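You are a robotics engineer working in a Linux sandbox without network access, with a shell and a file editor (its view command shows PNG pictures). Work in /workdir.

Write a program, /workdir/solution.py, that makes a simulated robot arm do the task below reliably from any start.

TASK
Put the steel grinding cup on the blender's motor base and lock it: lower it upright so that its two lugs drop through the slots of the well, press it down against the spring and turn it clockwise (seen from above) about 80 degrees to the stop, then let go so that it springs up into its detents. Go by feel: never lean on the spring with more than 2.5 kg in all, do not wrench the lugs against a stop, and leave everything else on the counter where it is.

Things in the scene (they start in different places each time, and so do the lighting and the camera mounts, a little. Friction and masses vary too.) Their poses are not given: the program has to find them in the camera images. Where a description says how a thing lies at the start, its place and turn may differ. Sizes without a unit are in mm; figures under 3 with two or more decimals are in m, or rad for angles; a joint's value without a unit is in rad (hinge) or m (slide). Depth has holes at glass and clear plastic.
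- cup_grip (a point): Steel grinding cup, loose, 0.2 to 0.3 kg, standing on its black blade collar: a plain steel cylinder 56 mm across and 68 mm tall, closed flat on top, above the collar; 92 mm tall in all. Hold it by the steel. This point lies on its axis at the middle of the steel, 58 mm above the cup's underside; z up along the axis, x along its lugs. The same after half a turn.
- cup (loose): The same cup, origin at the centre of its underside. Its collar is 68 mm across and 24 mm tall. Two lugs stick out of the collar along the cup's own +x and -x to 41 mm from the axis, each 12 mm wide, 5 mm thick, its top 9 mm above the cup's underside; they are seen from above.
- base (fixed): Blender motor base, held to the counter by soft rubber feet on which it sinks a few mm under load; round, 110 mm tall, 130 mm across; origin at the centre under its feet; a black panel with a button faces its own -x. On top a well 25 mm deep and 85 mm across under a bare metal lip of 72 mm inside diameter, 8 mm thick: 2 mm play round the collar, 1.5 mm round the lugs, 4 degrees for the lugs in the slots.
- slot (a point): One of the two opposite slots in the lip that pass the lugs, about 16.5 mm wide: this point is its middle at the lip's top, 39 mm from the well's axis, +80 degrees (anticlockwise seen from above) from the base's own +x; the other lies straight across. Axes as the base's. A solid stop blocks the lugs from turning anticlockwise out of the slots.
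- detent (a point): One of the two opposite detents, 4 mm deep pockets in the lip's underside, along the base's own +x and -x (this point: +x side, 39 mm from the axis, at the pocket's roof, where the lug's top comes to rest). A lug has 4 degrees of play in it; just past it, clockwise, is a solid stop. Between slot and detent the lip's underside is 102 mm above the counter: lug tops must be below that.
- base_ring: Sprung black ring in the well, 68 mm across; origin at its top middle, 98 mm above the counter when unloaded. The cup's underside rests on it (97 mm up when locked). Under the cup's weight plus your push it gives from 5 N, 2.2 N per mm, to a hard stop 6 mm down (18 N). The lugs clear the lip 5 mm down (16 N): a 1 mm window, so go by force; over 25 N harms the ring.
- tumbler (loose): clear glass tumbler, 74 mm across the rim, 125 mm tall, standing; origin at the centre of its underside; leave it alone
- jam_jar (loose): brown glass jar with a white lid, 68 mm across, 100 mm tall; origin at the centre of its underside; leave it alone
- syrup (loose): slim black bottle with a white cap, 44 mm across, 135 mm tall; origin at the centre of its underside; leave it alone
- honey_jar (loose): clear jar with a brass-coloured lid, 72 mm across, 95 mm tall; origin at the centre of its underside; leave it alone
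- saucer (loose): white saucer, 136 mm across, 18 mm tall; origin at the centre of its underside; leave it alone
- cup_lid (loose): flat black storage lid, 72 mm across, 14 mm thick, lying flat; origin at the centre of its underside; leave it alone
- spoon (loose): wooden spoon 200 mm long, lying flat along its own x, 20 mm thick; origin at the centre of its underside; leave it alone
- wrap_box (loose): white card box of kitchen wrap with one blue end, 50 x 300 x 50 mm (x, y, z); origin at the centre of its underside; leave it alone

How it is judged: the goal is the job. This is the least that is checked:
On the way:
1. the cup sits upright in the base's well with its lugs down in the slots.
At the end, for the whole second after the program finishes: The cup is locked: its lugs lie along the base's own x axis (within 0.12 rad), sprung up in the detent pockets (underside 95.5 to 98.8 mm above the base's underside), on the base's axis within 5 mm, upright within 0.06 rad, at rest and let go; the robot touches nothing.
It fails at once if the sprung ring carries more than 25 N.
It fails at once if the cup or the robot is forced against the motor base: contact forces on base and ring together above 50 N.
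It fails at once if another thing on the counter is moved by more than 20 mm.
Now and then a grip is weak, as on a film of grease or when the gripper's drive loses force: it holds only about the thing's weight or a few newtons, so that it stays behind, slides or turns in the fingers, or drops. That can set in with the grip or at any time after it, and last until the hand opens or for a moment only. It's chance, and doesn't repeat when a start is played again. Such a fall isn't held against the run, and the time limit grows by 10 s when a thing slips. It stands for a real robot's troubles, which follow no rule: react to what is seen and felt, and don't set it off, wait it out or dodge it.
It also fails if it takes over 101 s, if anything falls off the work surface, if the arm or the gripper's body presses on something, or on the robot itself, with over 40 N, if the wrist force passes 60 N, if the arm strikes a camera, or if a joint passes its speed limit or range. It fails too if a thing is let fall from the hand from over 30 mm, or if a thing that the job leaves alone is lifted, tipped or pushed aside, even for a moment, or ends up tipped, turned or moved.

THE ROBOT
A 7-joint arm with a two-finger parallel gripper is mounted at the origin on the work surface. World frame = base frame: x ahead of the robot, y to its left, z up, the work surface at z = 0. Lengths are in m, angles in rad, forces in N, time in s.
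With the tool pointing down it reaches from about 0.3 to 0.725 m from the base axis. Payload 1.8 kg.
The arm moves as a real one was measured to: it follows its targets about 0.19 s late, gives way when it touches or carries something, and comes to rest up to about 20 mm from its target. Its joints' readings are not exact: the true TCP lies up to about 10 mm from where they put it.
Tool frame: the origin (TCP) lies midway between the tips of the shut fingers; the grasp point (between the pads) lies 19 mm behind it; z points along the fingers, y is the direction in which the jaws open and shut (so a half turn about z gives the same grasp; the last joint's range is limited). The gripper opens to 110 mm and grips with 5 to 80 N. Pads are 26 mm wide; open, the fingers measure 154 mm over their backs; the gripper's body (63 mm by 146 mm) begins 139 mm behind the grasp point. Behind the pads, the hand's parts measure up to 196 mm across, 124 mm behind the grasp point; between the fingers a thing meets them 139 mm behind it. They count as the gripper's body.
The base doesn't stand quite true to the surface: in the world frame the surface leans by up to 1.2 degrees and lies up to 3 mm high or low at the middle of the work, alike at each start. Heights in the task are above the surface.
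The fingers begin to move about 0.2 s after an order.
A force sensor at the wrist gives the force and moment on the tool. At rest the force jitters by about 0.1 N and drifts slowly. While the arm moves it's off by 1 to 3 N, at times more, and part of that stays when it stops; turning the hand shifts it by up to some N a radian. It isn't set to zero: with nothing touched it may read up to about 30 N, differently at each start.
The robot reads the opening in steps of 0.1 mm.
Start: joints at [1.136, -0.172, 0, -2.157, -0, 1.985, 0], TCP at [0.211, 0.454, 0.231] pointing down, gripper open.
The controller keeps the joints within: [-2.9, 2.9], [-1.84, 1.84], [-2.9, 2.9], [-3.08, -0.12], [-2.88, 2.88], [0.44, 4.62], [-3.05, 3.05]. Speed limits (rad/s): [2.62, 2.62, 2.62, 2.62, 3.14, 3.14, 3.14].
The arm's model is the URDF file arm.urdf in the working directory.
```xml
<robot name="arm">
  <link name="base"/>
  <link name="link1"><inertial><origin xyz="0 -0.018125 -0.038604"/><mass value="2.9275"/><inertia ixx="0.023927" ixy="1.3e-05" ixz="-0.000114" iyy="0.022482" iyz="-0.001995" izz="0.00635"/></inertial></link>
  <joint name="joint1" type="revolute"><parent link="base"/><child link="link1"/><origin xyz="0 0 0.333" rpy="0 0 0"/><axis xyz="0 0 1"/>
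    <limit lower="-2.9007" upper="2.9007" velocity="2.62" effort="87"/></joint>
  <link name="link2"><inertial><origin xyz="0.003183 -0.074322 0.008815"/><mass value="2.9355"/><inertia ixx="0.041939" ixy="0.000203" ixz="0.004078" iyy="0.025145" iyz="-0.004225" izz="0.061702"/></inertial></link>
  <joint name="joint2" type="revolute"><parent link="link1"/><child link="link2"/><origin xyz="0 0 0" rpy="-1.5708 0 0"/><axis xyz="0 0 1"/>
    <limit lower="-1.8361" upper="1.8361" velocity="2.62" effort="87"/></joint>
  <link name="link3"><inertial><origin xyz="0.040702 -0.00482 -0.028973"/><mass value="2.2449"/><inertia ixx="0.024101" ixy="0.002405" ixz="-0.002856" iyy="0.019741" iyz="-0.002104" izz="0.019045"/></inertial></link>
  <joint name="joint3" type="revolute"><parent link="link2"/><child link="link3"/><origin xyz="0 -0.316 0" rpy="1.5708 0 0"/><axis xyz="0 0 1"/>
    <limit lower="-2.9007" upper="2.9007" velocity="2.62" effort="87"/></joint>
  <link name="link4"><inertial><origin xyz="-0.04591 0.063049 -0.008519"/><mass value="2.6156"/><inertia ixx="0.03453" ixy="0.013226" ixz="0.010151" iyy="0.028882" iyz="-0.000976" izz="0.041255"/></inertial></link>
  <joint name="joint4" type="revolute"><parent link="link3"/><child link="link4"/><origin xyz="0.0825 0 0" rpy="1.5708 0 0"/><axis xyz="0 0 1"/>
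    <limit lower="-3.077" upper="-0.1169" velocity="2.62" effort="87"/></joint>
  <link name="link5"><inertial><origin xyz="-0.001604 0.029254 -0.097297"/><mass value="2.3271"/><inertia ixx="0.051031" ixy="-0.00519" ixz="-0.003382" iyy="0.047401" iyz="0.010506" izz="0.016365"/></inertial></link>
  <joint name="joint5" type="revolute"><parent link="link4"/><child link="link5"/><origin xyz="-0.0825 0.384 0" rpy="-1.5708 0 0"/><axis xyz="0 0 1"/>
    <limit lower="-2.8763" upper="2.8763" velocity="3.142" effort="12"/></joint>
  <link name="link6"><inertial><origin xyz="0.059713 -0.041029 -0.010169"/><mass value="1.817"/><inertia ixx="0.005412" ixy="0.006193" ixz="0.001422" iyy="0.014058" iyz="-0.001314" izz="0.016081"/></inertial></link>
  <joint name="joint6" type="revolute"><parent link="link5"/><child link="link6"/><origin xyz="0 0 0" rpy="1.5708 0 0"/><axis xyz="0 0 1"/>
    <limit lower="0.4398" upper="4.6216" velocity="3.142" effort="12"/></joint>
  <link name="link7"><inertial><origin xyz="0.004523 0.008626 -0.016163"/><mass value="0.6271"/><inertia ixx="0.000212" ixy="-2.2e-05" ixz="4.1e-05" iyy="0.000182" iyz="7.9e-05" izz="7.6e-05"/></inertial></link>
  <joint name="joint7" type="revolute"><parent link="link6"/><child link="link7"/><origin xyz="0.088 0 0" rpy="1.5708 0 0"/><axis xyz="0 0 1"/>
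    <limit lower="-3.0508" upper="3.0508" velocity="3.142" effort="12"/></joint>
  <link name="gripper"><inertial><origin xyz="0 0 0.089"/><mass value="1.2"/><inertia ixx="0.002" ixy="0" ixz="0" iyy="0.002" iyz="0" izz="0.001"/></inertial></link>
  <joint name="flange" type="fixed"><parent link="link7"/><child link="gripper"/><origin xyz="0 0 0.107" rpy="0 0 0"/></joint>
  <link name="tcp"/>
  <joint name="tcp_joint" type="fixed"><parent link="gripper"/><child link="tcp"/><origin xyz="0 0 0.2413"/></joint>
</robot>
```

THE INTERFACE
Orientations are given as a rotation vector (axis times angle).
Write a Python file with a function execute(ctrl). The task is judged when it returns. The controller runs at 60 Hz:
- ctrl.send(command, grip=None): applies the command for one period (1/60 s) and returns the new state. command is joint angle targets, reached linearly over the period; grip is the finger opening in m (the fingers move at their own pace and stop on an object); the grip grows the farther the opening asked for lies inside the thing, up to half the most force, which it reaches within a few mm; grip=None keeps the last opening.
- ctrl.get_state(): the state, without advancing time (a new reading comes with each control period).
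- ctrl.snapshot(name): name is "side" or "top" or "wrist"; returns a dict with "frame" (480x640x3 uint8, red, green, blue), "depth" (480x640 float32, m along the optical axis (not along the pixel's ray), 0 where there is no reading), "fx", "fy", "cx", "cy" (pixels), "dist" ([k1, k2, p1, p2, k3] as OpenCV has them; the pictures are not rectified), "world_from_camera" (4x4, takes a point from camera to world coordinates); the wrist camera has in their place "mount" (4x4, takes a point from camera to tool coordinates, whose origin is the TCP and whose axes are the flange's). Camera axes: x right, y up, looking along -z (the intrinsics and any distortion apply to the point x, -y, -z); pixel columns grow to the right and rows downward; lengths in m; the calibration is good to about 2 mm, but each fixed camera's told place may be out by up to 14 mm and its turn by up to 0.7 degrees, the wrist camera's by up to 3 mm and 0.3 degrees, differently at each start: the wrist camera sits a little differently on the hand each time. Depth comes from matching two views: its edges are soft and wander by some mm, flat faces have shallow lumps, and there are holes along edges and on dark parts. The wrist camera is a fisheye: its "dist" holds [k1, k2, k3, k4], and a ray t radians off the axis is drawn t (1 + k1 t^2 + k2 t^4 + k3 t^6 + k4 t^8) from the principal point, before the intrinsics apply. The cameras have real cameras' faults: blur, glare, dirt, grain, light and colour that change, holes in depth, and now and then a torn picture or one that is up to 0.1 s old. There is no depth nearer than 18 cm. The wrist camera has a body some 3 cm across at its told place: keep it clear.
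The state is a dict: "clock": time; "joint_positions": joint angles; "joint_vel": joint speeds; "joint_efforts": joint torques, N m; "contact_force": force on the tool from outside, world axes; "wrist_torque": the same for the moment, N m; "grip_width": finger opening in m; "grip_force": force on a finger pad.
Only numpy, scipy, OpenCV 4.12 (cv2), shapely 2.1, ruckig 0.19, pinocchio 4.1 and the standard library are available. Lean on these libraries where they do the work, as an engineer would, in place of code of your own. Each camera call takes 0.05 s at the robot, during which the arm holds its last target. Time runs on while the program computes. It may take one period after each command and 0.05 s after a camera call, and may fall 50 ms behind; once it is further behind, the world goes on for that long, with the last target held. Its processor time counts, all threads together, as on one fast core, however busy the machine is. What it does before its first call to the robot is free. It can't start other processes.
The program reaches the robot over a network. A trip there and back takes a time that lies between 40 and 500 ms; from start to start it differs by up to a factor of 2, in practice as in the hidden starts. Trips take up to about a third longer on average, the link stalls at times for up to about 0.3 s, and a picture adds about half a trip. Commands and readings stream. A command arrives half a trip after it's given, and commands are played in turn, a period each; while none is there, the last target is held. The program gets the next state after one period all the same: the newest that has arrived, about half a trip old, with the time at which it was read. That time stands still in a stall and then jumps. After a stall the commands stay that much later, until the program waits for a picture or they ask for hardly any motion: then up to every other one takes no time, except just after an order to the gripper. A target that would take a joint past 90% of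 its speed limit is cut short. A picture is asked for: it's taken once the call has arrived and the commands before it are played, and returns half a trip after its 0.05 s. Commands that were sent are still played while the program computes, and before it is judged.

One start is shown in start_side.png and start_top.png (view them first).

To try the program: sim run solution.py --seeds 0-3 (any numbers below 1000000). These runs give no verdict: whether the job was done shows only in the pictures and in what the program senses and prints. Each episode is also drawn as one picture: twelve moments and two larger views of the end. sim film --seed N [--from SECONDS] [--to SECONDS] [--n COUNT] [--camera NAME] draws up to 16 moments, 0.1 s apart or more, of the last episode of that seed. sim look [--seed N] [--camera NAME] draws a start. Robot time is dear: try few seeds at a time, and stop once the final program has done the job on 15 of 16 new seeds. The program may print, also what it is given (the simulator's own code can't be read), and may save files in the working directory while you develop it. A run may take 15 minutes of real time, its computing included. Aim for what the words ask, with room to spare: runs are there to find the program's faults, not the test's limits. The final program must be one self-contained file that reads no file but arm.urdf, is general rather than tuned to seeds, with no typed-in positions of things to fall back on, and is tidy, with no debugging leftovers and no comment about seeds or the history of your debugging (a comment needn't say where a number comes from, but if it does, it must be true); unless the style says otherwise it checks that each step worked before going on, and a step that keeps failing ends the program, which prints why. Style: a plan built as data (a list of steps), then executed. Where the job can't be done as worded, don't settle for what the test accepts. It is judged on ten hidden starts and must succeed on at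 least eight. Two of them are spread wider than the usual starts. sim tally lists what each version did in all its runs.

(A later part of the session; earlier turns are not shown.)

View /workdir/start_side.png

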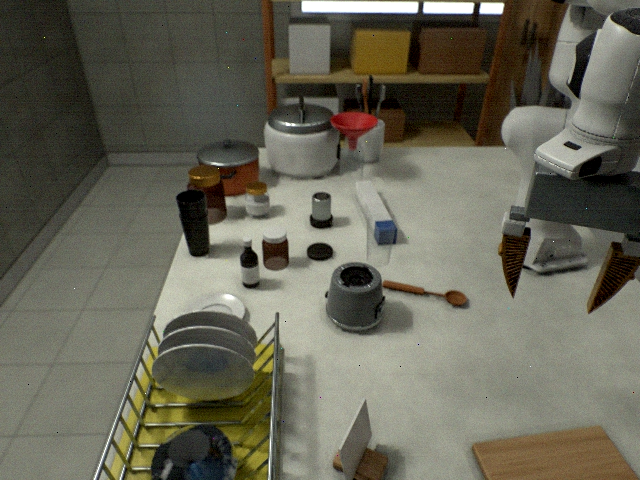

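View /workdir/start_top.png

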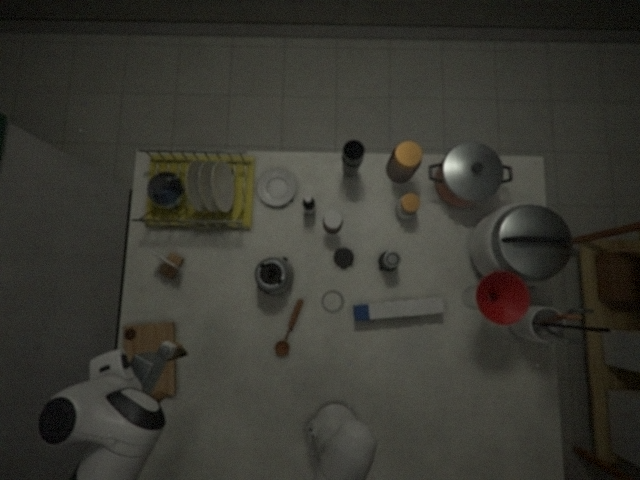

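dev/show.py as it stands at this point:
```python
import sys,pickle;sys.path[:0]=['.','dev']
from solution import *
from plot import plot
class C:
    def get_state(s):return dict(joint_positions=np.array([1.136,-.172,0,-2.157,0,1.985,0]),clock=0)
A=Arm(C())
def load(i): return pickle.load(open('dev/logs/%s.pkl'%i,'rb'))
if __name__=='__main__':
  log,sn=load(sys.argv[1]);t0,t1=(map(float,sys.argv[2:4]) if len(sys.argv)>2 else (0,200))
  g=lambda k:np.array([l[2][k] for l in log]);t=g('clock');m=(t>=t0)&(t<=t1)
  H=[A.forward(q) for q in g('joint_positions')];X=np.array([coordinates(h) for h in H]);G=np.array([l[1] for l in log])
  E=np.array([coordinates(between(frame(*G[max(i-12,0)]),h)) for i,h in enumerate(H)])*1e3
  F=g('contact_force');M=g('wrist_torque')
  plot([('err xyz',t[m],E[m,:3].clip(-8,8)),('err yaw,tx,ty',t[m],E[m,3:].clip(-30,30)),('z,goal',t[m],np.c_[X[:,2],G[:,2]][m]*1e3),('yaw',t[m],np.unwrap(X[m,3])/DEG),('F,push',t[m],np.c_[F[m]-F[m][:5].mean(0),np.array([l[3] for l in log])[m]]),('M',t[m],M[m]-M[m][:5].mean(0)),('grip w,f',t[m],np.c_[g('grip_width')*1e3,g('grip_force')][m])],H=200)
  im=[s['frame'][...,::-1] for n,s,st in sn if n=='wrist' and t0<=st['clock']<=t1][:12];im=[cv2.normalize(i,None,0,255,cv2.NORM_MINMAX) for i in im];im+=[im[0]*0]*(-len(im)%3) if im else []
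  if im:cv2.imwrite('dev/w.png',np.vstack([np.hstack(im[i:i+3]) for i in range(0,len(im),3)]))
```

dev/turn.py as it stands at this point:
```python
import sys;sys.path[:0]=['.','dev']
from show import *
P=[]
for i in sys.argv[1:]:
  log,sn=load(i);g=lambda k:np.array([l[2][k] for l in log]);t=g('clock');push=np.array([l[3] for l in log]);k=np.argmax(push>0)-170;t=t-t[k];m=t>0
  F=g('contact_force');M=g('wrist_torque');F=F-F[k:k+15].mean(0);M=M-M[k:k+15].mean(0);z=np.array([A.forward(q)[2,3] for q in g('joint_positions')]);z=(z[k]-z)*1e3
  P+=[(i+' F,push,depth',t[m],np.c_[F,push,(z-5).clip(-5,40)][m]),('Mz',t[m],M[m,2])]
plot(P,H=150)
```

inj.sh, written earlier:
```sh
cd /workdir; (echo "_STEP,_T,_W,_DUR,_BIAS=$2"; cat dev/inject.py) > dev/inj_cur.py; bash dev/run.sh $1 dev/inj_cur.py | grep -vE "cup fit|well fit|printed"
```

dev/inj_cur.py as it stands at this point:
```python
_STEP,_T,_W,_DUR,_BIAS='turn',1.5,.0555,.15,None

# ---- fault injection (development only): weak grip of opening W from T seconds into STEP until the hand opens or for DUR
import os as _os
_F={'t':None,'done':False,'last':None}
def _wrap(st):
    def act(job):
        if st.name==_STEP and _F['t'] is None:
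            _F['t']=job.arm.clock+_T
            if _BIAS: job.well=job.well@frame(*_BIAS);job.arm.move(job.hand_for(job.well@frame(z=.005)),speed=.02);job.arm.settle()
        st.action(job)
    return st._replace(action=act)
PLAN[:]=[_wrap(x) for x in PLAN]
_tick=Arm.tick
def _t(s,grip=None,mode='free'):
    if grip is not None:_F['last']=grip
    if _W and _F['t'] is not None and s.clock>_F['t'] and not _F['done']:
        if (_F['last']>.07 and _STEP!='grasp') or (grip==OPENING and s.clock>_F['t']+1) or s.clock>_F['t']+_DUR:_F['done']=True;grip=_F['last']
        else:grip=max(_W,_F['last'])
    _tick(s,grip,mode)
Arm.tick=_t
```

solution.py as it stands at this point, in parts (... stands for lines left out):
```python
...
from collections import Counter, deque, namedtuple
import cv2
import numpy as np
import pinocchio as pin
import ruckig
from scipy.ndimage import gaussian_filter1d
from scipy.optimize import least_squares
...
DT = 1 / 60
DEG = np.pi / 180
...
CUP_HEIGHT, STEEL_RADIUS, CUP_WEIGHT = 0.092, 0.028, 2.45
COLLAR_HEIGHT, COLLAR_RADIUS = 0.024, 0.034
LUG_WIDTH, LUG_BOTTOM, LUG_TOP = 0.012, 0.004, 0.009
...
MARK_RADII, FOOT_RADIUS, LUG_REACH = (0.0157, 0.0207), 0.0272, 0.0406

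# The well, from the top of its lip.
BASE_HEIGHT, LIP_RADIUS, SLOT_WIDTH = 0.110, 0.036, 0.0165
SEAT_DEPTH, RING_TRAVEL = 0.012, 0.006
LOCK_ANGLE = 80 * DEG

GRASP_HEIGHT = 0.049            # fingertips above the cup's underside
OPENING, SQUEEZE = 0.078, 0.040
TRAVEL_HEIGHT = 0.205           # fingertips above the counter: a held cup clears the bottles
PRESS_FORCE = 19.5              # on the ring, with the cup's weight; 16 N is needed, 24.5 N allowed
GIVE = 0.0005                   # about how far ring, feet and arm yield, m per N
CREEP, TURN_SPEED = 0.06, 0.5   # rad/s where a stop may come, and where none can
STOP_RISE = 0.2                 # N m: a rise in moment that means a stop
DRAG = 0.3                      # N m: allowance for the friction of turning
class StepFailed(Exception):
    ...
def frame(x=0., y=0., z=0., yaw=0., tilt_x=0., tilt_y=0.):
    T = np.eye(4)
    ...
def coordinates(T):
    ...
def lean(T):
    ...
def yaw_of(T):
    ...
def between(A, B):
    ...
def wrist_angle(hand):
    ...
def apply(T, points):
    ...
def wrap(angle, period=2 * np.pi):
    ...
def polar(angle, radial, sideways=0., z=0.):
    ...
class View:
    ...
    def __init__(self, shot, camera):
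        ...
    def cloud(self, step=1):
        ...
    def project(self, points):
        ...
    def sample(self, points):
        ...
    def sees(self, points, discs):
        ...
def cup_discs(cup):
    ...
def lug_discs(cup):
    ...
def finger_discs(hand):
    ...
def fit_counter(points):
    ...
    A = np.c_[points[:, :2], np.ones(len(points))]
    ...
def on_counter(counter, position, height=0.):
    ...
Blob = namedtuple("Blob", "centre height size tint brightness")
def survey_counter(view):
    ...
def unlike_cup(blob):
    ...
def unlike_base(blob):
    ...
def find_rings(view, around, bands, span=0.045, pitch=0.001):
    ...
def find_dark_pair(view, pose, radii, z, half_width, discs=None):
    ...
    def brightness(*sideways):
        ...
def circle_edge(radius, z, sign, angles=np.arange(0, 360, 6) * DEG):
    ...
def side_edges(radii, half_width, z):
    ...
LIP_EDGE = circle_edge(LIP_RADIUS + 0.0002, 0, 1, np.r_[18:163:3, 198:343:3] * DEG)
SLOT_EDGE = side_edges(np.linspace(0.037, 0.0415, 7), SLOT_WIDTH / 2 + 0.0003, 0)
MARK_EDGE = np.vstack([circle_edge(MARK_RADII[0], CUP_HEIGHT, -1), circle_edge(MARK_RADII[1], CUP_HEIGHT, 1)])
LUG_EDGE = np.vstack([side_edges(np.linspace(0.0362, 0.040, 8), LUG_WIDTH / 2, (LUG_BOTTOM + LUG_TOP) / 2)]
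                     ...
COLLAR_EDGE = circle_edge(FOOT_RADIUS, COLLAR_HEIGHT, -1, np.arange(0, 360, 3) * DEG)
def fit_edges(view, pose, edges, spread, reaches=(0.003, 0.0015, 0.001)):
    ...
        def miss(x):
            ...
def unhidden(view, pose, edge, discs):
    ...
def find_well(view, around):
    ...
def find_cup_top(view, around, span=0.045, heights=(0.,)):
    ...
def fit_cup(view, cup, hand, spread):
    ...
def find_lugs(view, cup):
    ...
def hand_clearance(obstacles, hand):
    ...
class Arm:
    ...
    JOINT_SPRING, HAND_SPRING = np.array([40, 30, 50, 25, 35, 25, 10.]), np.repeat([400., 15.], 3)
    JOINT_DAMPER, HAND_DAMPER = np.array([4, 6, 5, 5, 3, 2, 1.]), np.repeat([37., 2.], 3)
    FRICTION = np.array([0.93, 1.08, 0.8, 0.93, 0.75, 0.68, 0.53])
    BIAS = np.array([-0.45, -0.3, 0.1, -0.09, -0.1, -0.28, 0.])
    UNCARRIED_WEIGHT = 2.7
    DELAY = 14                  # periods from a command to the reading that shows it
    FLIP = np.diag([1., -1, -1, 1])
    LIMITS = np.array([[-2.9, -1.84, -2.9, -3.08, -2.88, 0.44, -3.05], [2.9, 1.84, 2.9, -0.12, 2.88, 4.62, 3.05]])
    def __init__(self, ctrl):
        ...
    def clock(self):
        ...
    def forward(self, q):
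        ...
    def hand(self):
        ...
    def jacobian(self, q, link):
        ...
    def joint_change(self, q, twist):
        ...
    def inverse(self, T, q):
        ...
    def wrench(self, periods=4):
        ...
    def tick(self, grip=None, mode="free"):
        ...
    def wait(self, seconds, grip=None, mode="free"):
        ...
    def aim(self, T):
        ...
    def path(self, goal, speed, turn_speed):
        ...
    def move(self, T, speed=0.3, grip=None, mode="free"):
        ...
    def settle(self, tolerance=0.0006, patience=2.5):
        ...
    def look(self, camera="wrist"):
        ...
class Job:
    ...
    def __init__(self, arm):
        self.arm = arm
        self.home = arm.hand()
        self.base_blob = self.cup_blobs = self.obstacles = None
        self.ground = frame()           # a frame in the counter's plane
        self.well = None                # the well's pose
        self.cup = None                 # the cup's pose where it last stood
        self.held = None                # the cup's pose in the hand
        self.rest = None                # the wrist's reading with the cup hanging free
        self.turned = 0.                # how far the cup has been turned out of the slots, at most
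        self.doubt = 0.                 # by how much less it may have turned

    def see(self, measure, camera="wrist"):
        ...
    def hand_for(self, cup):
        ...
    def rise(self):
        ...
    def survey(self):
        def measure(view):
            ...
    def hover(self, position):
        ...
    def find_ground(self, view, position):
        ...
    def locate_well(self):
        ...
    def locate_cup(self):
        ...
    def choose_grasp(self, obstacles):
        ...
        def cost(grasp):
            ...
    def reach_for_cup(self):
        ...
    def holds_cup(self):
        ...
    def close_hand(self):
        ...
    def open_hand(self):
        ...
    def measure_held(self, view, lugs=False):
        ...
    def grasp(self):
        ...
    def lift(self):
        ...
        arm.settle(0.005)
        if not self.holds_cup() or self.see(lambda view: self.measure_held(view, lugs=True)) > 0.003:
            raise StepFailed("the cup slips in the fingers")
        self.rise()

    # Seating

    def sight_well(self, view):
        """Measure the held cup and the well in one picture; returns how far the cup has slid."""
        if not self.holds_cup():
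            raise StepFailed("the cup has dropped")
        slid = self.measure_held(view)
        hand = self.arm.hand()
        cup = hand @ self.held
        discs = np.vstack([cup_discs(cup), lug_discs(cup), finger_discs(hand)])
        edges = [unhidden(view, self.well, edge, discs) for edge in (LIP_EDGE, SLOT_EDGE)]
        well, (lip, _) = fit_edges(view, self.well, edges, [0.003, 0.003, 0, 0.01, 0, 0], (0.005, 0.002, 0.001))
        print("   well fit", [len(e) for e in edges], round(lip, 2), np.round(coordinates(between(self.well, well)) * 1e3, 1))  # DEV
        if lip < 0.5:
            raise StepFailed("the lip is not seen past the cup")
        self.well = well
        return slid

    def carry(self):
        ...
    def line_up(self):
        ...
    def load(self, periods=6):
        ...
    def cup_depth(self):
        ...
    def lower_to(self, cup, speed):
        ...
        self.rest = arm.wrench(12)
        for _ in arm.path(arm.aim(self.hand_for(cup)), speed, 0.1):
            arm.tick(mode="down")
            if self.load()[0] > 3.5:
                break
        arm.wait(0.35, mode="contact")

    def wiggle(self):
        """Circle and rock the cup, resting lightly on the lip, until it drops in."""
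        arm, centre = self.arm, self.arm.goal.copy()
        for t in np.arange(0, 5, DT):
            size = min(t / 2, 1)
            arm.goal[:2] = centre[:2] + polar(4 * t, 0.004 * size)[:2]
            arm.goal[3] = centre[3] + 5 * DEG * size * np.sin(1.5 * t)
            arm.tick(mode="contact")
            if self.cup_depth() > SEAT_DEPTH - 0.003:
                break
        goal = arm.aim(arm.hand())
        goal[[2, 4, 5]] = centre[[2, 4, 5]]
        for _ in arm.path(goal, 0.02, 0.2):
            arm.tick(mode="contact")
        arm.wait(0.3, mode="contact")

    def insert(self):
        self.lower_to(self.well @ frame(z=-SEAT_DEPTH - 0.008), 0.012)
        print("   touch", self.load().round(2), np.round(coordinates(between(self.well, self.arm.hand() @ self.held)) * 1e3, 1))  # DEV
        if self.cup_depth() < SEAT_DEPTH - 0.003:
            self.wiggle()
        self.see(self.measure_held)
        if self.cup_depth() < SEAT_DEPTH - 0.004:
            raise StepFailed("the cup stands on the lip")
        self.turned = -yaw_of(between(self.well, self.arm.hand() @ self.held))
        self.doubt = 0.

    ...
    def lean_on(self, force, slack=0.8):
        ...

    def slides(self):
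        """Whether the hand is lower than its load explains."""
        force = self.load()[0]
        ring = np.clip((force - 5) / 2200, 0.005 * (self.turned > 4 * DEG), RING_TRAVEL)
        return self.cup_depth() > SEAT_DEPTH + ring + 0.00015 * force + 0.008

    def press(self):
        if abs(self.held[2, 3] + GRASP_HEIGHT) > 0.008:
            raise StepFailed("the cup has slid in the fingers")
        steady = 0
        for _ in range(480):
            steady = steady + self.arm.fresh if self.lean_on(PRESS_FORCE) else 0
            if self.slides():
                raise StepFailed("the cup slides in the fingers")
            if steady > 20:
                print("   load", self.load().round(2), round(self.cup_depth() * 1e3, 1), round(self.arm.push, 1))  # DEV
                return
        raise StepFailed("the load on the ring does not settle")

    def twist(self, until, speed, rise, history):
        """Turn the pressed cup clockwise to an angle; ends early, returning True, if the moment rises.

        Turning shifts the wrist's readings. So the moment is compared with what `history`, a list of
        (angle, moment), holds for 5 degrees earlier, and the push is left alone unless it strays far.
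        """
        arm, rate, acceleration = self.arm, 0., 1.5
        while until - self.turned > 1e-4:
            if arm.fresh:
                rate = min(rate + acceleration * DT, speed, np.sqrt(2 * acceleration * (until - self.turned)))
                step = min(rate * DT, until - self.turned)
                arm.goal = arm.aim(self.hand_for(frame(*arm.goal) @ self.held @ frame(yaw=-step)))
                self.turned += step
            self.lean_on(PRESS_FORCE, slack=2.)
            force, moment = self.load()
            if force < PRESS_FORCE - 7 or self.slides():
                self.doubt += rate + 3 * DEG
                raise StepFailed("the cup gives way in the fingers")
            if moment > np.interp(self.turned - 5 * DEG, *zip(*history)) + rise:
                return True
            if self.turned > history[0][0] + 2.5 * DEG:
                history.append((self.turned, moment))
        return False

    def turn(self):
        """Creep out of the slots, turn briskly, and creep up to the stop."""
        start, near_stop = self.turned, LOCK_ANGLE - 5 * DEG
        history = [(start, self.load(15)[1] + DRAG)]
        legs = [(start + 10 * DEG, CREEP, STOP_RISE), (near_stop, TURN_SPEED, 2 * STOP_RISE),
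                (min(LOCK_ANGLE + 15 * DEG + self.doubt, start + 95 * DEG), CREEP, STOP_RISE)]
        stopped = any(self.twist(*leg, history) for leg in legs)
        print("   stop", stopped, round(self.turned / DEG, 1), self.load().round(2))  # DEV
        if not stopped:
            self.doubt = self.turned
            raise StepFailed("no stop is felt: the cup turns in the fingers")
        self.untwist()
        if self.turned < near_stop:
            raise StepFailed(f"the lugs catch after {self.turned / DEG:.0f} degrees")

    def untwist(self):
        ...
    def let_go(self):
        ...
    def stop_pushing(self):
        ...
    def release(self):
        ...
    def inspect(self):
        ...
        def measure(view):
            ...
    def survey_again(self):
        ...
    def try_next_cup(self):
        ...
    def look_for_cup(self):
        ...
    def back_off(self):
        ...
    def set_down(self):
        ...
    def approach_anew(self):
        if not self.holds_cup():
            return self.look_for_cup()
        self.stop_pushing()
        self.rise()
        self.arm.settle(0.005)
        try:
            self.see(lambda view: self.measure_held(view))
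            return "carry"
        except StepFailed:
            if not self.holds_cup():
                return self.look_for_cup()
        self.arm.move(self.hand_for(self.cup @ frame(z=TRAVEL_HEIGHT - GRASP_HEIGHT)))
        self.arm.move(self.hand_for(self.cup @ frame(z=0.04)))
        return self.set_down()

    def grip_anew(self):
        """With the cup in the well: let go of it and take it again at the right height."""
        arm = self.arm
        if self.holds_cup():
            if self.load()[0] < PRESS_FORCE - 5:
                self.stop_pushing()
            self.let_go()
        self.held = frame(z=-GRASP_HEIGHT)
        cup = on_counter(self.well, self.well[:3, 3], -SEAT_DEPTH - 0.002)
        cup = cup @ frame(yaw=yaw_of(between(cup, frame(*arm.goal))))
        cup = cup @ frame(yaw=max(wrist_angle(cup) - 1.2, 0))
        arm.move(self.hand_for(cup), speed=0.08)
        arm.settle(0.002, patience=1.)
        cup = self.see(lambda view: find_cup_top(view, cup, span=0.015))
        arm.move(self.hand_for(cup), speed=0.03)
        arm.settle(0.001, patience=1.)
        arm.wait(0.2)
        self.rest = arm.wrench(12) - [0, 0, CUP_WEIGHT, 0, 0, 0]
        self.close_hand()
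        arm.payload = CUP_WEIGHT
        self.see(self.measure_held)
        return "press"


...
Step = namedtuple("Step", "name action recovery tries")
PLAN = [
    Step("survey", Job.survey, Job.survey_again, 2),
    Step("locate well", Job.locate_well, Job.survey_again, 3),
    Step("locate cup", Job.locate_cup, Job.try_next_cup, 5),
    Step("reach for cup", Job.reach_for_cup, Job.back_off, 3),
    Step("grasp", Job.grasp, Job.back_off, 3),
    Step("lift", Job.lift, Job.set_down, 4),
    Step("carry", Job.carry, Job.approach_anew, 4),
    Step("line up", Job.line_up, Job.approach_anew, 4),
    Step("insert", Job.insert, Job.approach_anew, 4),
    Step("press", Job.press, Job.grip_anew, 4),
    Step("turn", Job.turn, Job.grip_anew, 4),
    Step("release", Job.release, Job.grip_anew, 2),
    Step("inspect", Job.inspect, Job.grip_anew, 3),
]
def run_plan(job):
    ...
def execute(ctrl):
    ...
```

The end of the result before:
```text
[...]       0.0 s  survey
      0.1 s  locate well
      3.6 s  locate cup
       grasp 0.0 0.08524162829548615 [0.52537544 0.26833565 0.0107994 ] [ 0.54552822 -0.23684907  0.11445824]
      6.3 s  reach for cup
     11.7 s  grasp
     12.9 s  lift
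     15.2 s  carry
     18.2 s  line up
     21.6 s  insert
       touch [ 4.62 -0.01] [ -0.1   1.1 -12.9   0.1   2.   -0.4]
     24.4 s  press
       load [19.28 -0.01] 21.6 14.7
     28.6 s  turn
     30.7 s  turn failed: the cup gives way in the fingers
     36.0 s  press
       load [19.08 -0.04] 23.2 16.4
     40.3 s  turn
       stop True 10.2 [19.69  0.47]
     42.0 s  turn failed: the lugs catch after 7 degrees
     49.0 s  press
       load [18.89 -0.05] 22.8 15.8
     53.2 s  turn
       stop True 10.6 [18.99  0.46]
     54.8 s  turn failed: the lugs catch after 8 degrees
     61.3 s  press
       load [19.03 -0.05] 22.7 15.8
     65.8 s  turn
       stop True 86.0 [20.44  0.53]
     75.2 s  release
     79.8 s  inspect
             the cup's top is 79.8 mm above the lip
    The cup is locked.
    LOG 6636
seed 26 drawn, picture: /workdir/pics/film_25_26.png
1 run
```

```bash
cd /workdir && python3 dev/show.py 6636 24 70; python3 dev/turn.py 56553; cp dev/v.png dev/v2.png;python3 dev/show.py 6636 24 70
```

View /workdir/dev/v.png

View /workdir/dev/w.png

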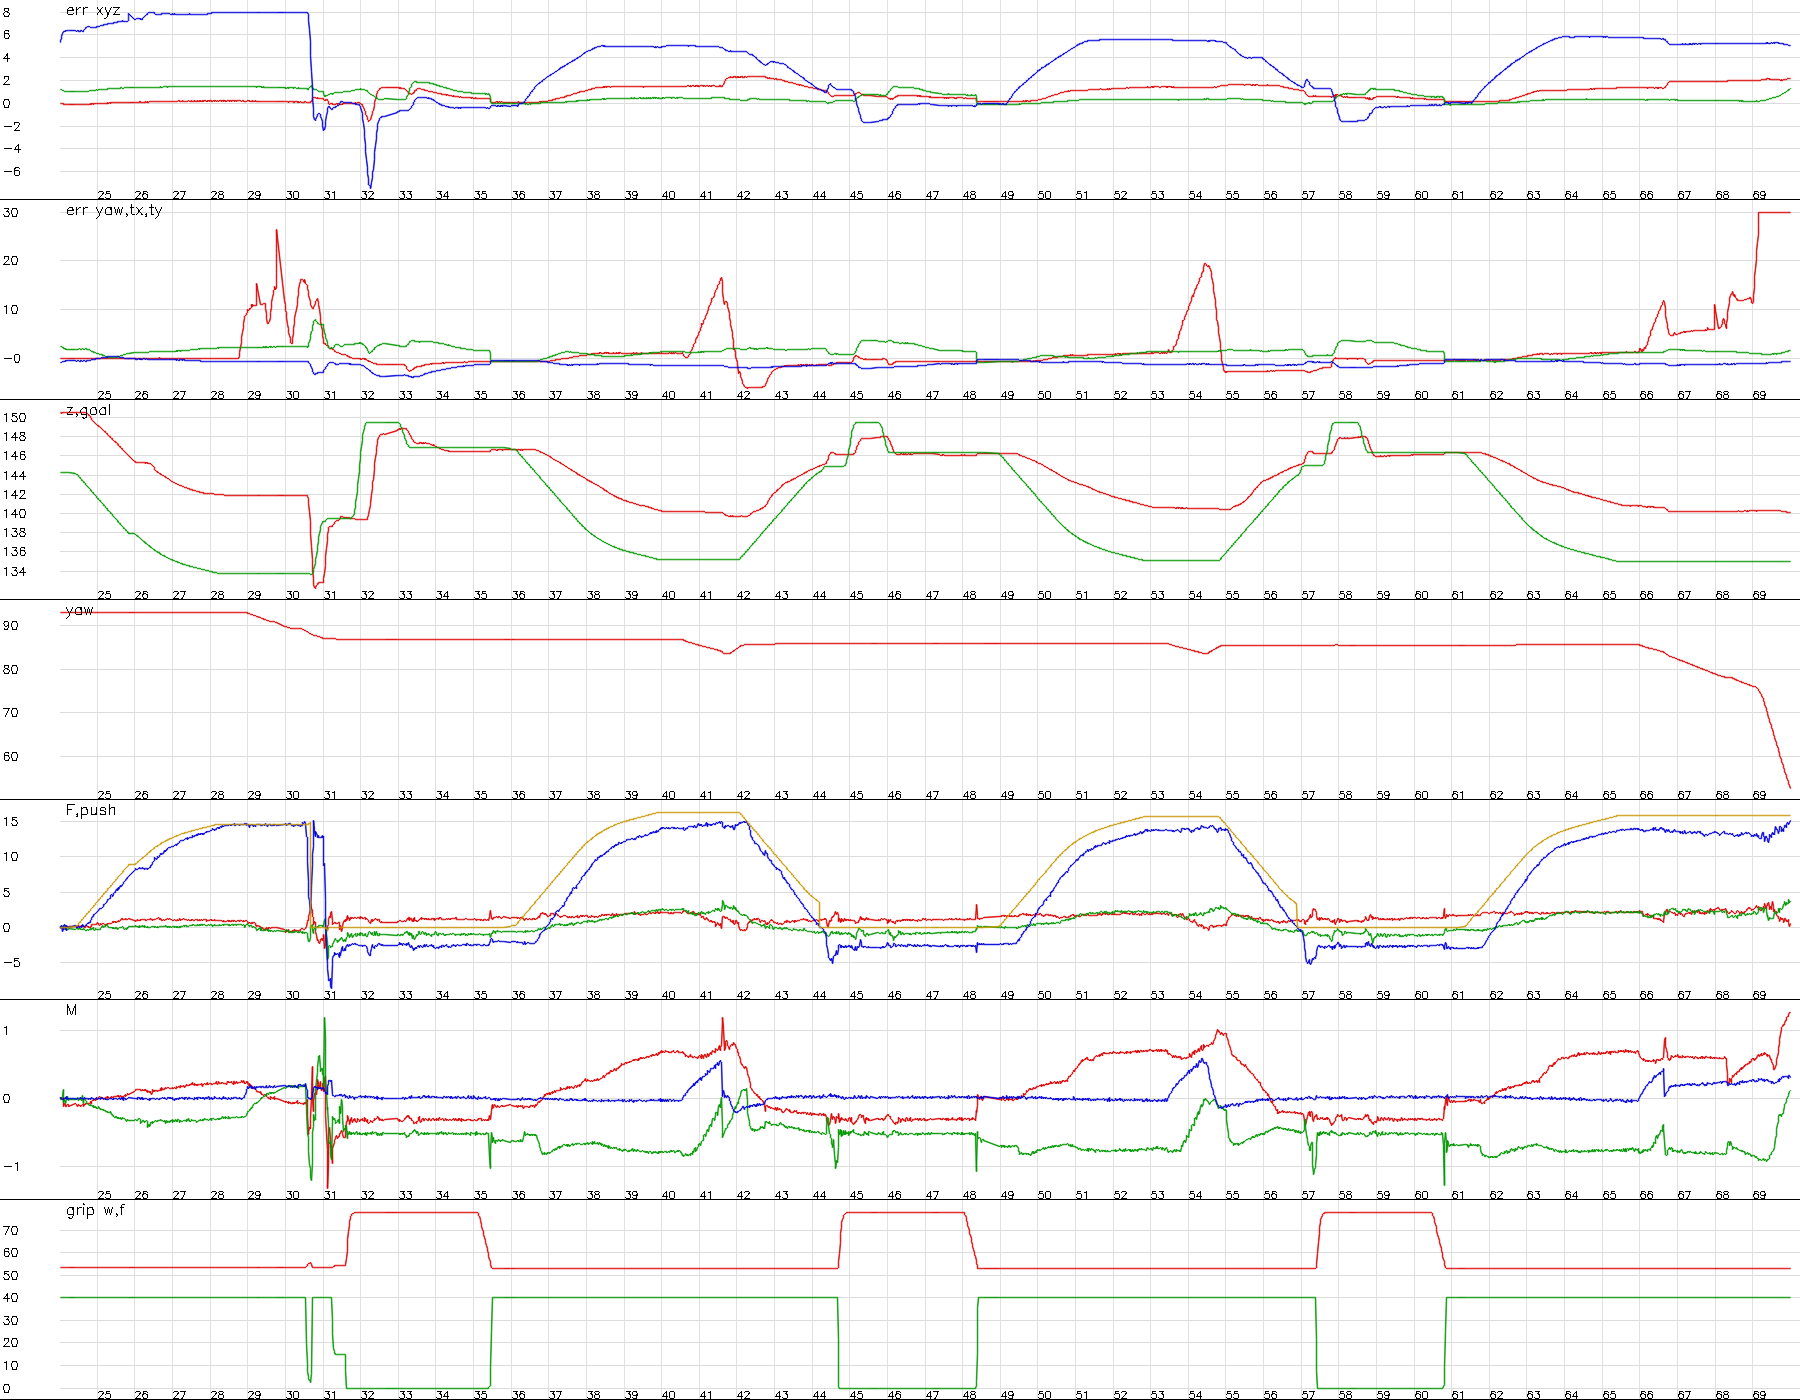

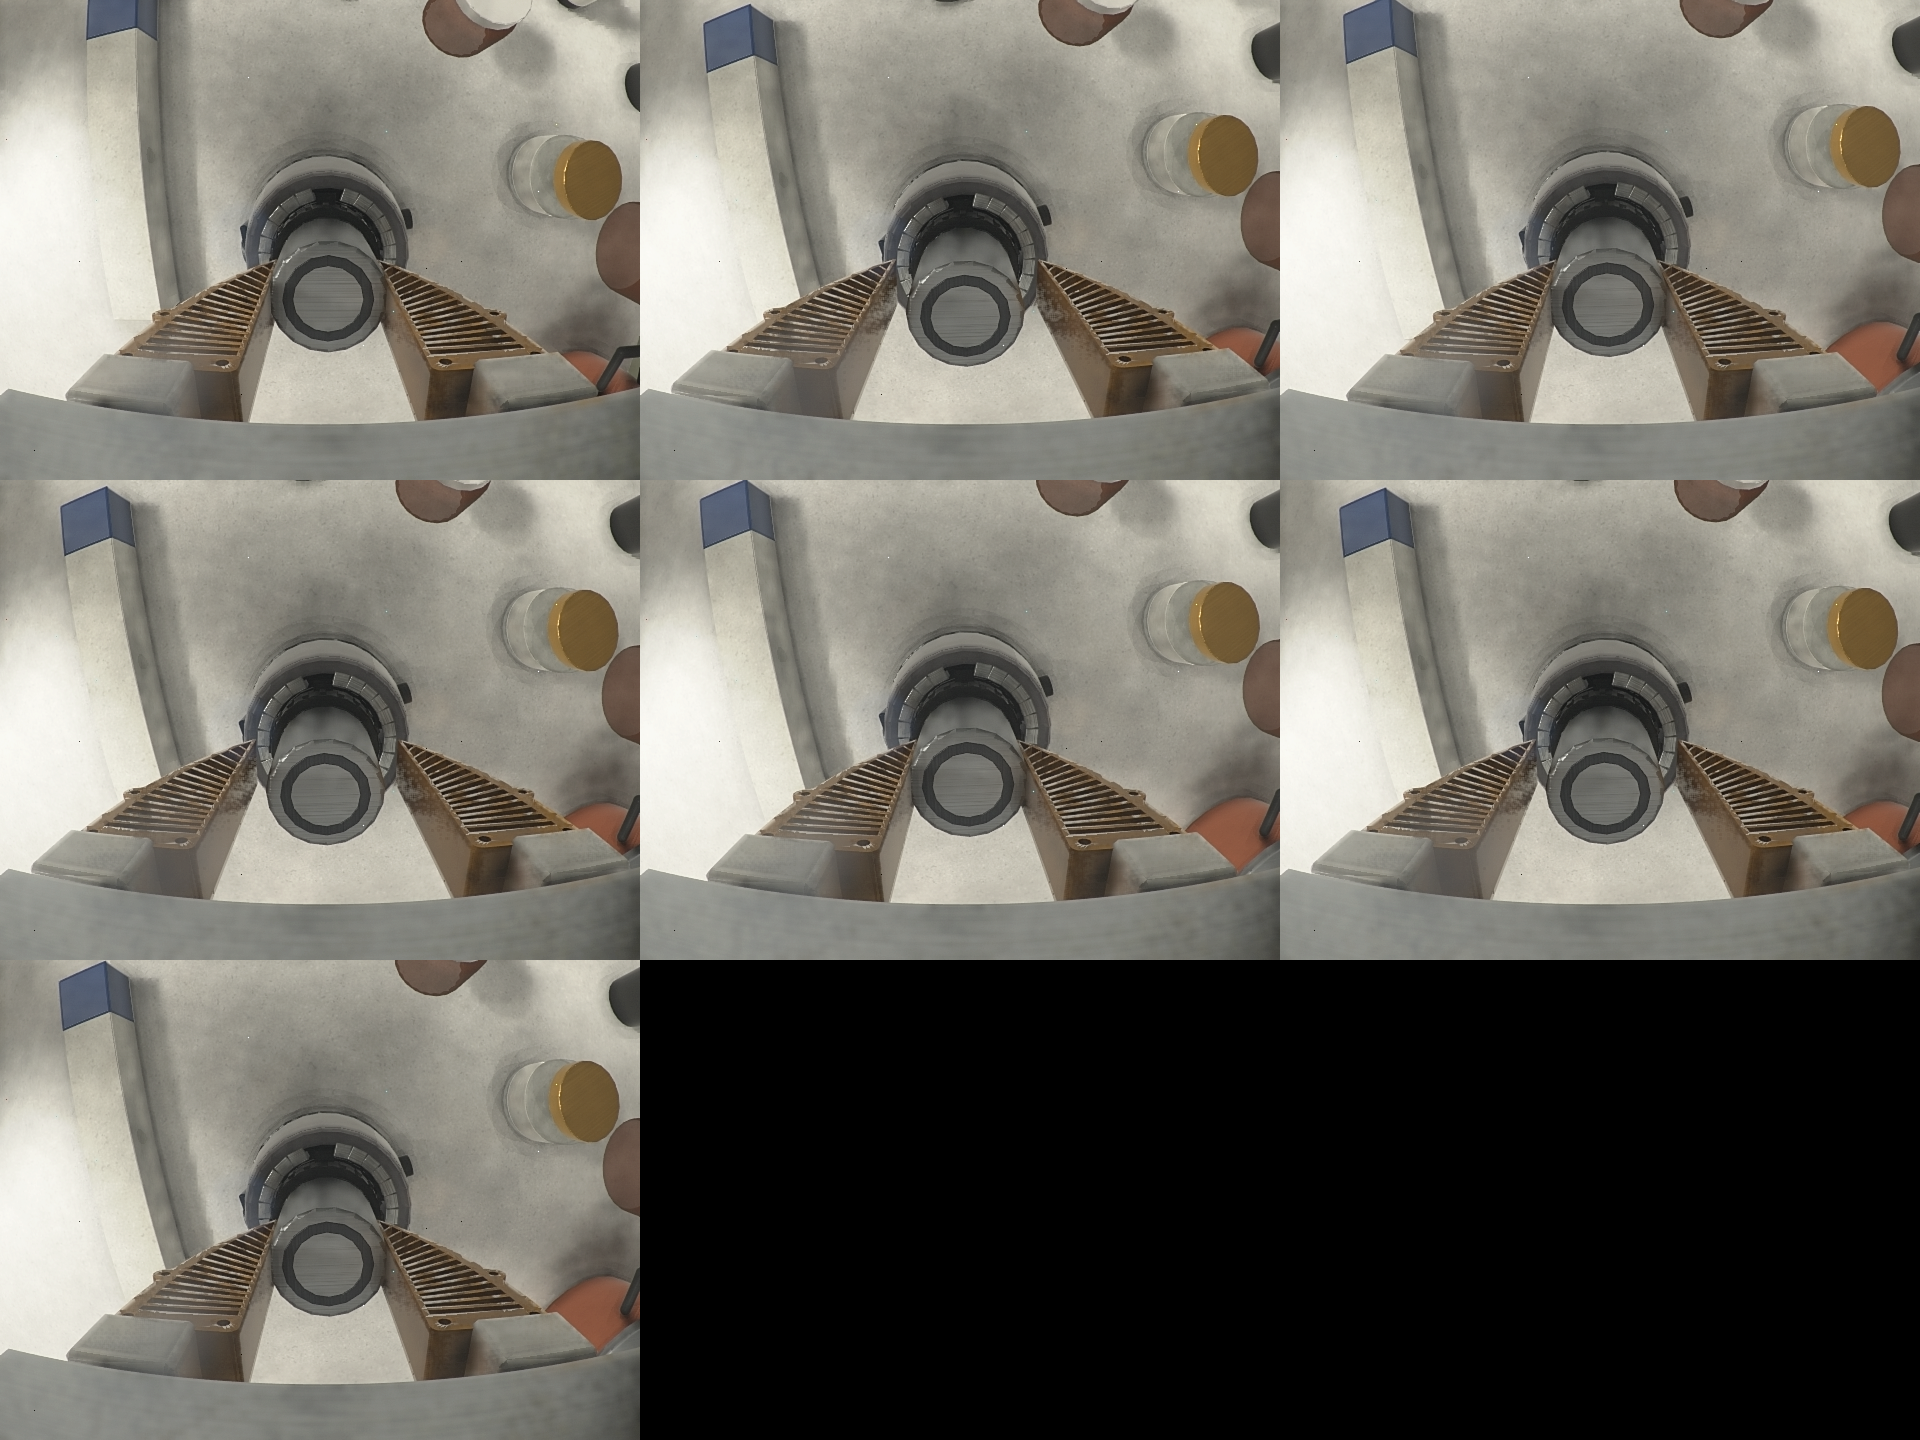

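```bash
cd /workdir && python3 - <<'E'
s=open('solution.py').read()
def rep(a,b):
    global s
    assert a in s,a
    s=s.replace(a,b)
def span(a,b,new):
    global s
    i=s.index(a);j=s.index(b,i);s=s[:i]+new+s[j:]
rep("GRASP_HEIGHT = 0.049 ","GRASP_HEIGHT = 0.051 ")
span("    def sight_well","    def carry",'''    def measure_well(self, view, cup):
        """Update the well's pose from what is seen of its lip past the cup."""
        discs = np.vstack([cup_discs(cup), lug_discs(cup), finger_discs(self.arm.hand())])
        edges = [unhidden(view, self.well, edge, discs) for edge in (LIP_EDGE, SLOT_EDGE)]
        well, (lip, _) = fit_edges(view, self.well, edges, [0.003, 0.003, 0, 0.01, 0, 0], (0.005, 0.002, 0.001))
        print("   well fit", [len(e) for e in edges], round(lip, 2), np.round(coordinates(between(self.well, well)) * 1e3, 1))  # DEV
        if lip < 0.5:
            raise StepFailed("the lip is not seen past the cup")
        self.well = well

    def sight_well(self, view):
        """Measure the held cup and the well in one picture."""
        if not self.holds_cup():
            raise StepFailed("the cup has dropped")
        self.measure_held(view)
        self.measure_well(view, self.arm.hand() @ self.held)

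''')
span("    def wiggle","    # Locking",'''    def feel_for_slots(self):
        """With the collar in the well and the lugs on the lip, turn to and fro until they drop in."""
        arm, middle = self.arm, self.arm.goal.copy()
        for swing in (10, -10):
            for _ in arm.path(middle + [0, 0, 0, swing * DEG, 0, 0], 0.01, 0.12):
                arm.tick(mode="contact")
                if self.cup_depth() > SEAT_DEPTH - 0.004:
                    arm.wait(0.6, mode="contact")
                    return

    def insert(self):
        self.lower_to(self.well @ frame(z=-SEAT_DEPTH - 0.008), 0.012)
        print("   touch", self.load().round(2), np.round(coordinates(between(self.well, self.arm.hand() @ self.held)) * 1e3, 1))  # DEV
        self.see(self.measure_held)
        if LUG_BOTTOM / 2 < self.cup_depth() < SEAT_DEPTH - 0.004:
            self.feel_for_slots()
        if self.cup_depth() < SEAT_DEPTH - 0.004:
            raise StepFailed("the cup stands on the lip")
        self.turned = self.doubt = 0.

''')
rep('''        steady = 0
        for _ in range(480):
            steady = steady + self.arm.fresh if self.lean_on(PRESS_FORCE) else 0
''','''        arm, steady = self.arm, 0
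        cup = frame(*arm.goal) @ self.held
        upright = self.well @ frame(*coordinates(between(self.well, cup))[:4])
        levelling = arm.aim(self.hand_for(upright)) - arm.goal
        for n in range(480):
            if n < 90:
                arm.goal += levelling / 90
            steady = steady + arm.fresh if self.lean_on(self.force) else 0
''')
rep("    def press(self):\n",'    def press(self):\n        """Press the cup down to the hard stop, levelling it if it was gripped askew."""\n')
rep("self.lean_on(PRESS_FORCE, slack=2.)","self.lean_on(self.force, slack=1.8)")
rep('''            raise StepFailed(f"the lugs catch''','''            self.force = PRESS_FORCE + 1
            raise StepFailed(f"the lugs catch''')
rep("        self.turned = 0.                #","        self.force = PRESS_FORCE\n        self.turned = 0.                #")
rep('''        self.see(self.measure_held)
        return "press"
''','''        self.see(self.measure_seated)
        return "press"

    def measure_seated(self, view):
        """Update the pose in the hand of a cup in the well, which leans if only one lug is under the lip."""
        hand = self.arm.hand()
        cup = find_cup_top(view, hand @ self.held, span=0.015)
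        self.measure_well(view, cup)
        x, y, _ = between(cup, self.well)[:3, 3] / CUP_HEIGHT
        cup = cup @ frame(z=CUP_HEIGHT, tilt_x=y, tilt_y=-x) @ frame(z=-CUP_HEIGHT)
        self.held = between(hand, fit_cup(view, cup, hand, [0.002, 0.002, 0.003, 0, 0.02, 0.02]))
''')
rep("self.see(lambda view: self.measure_held(view))","self.see(self.measure_held)")
open('solution.py','w').write(s)
E
sed -i 's/grep -vE "cup fit|well fit|printed"/grep -vE "printed|drawn|^1 run"/' dev/inj.sh
bash dev/inj.sh 24 "'insert',0,0,99,(0,0,0,.12)" | tail -14;  bash dev/inj.sh 26 "'turn',1.5,.0555,.15,None" | sed -n '1,2p;20,$p'; bash dev/inj.sh 27 "'line up',1.2,.062,1.,None"
```

```text
       well fit [34, 9] 1.0 [-0.6 -0.5 -0.  -0.1  0.   0. ]
     57.3 s  line up
       well fit [33, 9] 1.0 [ 0.6  0.5 -0.  -0.   0.   0. ]
     59.9 s  insert
       touch [4.58 0.  ] [-0.1 -0.2 -4.  -0.1 -1.  -0.6]
     67.5 s  press
       load [19.09  0.02] 20.6 17.4
     72.0 s  turn
       stop True 82.5 [18.59  0.45]
     80.3 s  release
     84.5 s  inspect
             the cup's top is 79.8 mm above the lip
    The cup is locked.
    LOG 19071
seed 26: ran (44.1 s, 0.17 s of it while the program computed)
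  peaks (forces smoothed over 0.04 s; joint_speed as a share of its limit): {'wrist_N': 18.93, 'joint_speed': 0.43}
       load [19.25 -0.  ] 21.7 14.7
     28.4 s  turn
       stop True 84.4 [19.44  0.47]
     37.7 s  release
     42.3 s  inspect
             the cup's top is 79.9 mm above the lip
    The cup is locked.
    LOG 6636
seed 27: ran (47.83 s, 0.23 s of it while the program computed)
  peaks (forces smoothed over 0.04 s; joint_speed as a share of its limit): {'wrist_N': 18.04, 'joint_speed': 0.42}
      0.0 s  survey
      0.1 s  locate well
      2.3 s  locate cup
       grasp 0.0 0.031193268410977578 [ 0.4928601  -0.33303718  0.00098249] [0.50628434 0.24753547 0.11580428]
      5.3 s  reach for cup
       cup fit [1.   0.98 1.  ] [   4.3   -6.7 -155.1   -9.7   -4.1    4. ]
     11.0 s  grasp
       cup fit [0.98 0.88 1.  ] [  2.4  -2.7 -51.2   9.6  -1.8  -7. ]
     12.2 s  lift
       cup fit [0.98 0.85 1.  ] [  2.3  -2.8 -51.3   9.3  -3.2  -7.1]
     14.5 s  carry
       well fit [35, 14] 1.0 [ 3.   0.5  0.  -3.3 -0.  -0. ]
     17.7 s  line up
       well fit [36, 11] 1.0 [ 0.2  1.2  0.  -2.7  0.   0. ]
     21.2 s  insert
       touch [ 4.35 -0.  ] [ 1.9 -1.3  6.  -0.8 -3.9 -5.6]
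       cup fit [1.  0.9] [ -0.1  -2.9 -69.9   9.3  -2.3  -6.8]
     23.1 s  press
     23.1 s  press failed: the cup has slid in the fingers
       well fit [37, 14] 1.0 [ 0.3  0.5  0.  -2.7  0.   0. ]
       cup fit [1.   0.98] [  0.2  -2.5 -50.5  -0.    2.7  -6.3]
     27.6 s  press
       load [19.14 -0.  ] 18.8 17.3
     32.1 s  turn
       stop True 85.8 [19.93  0.47]
     41.7 s  release
     46.1 s  inspect
             the cup's top is 80.5 mm above the lip
    The cup is locked.
    LOG 31617
```

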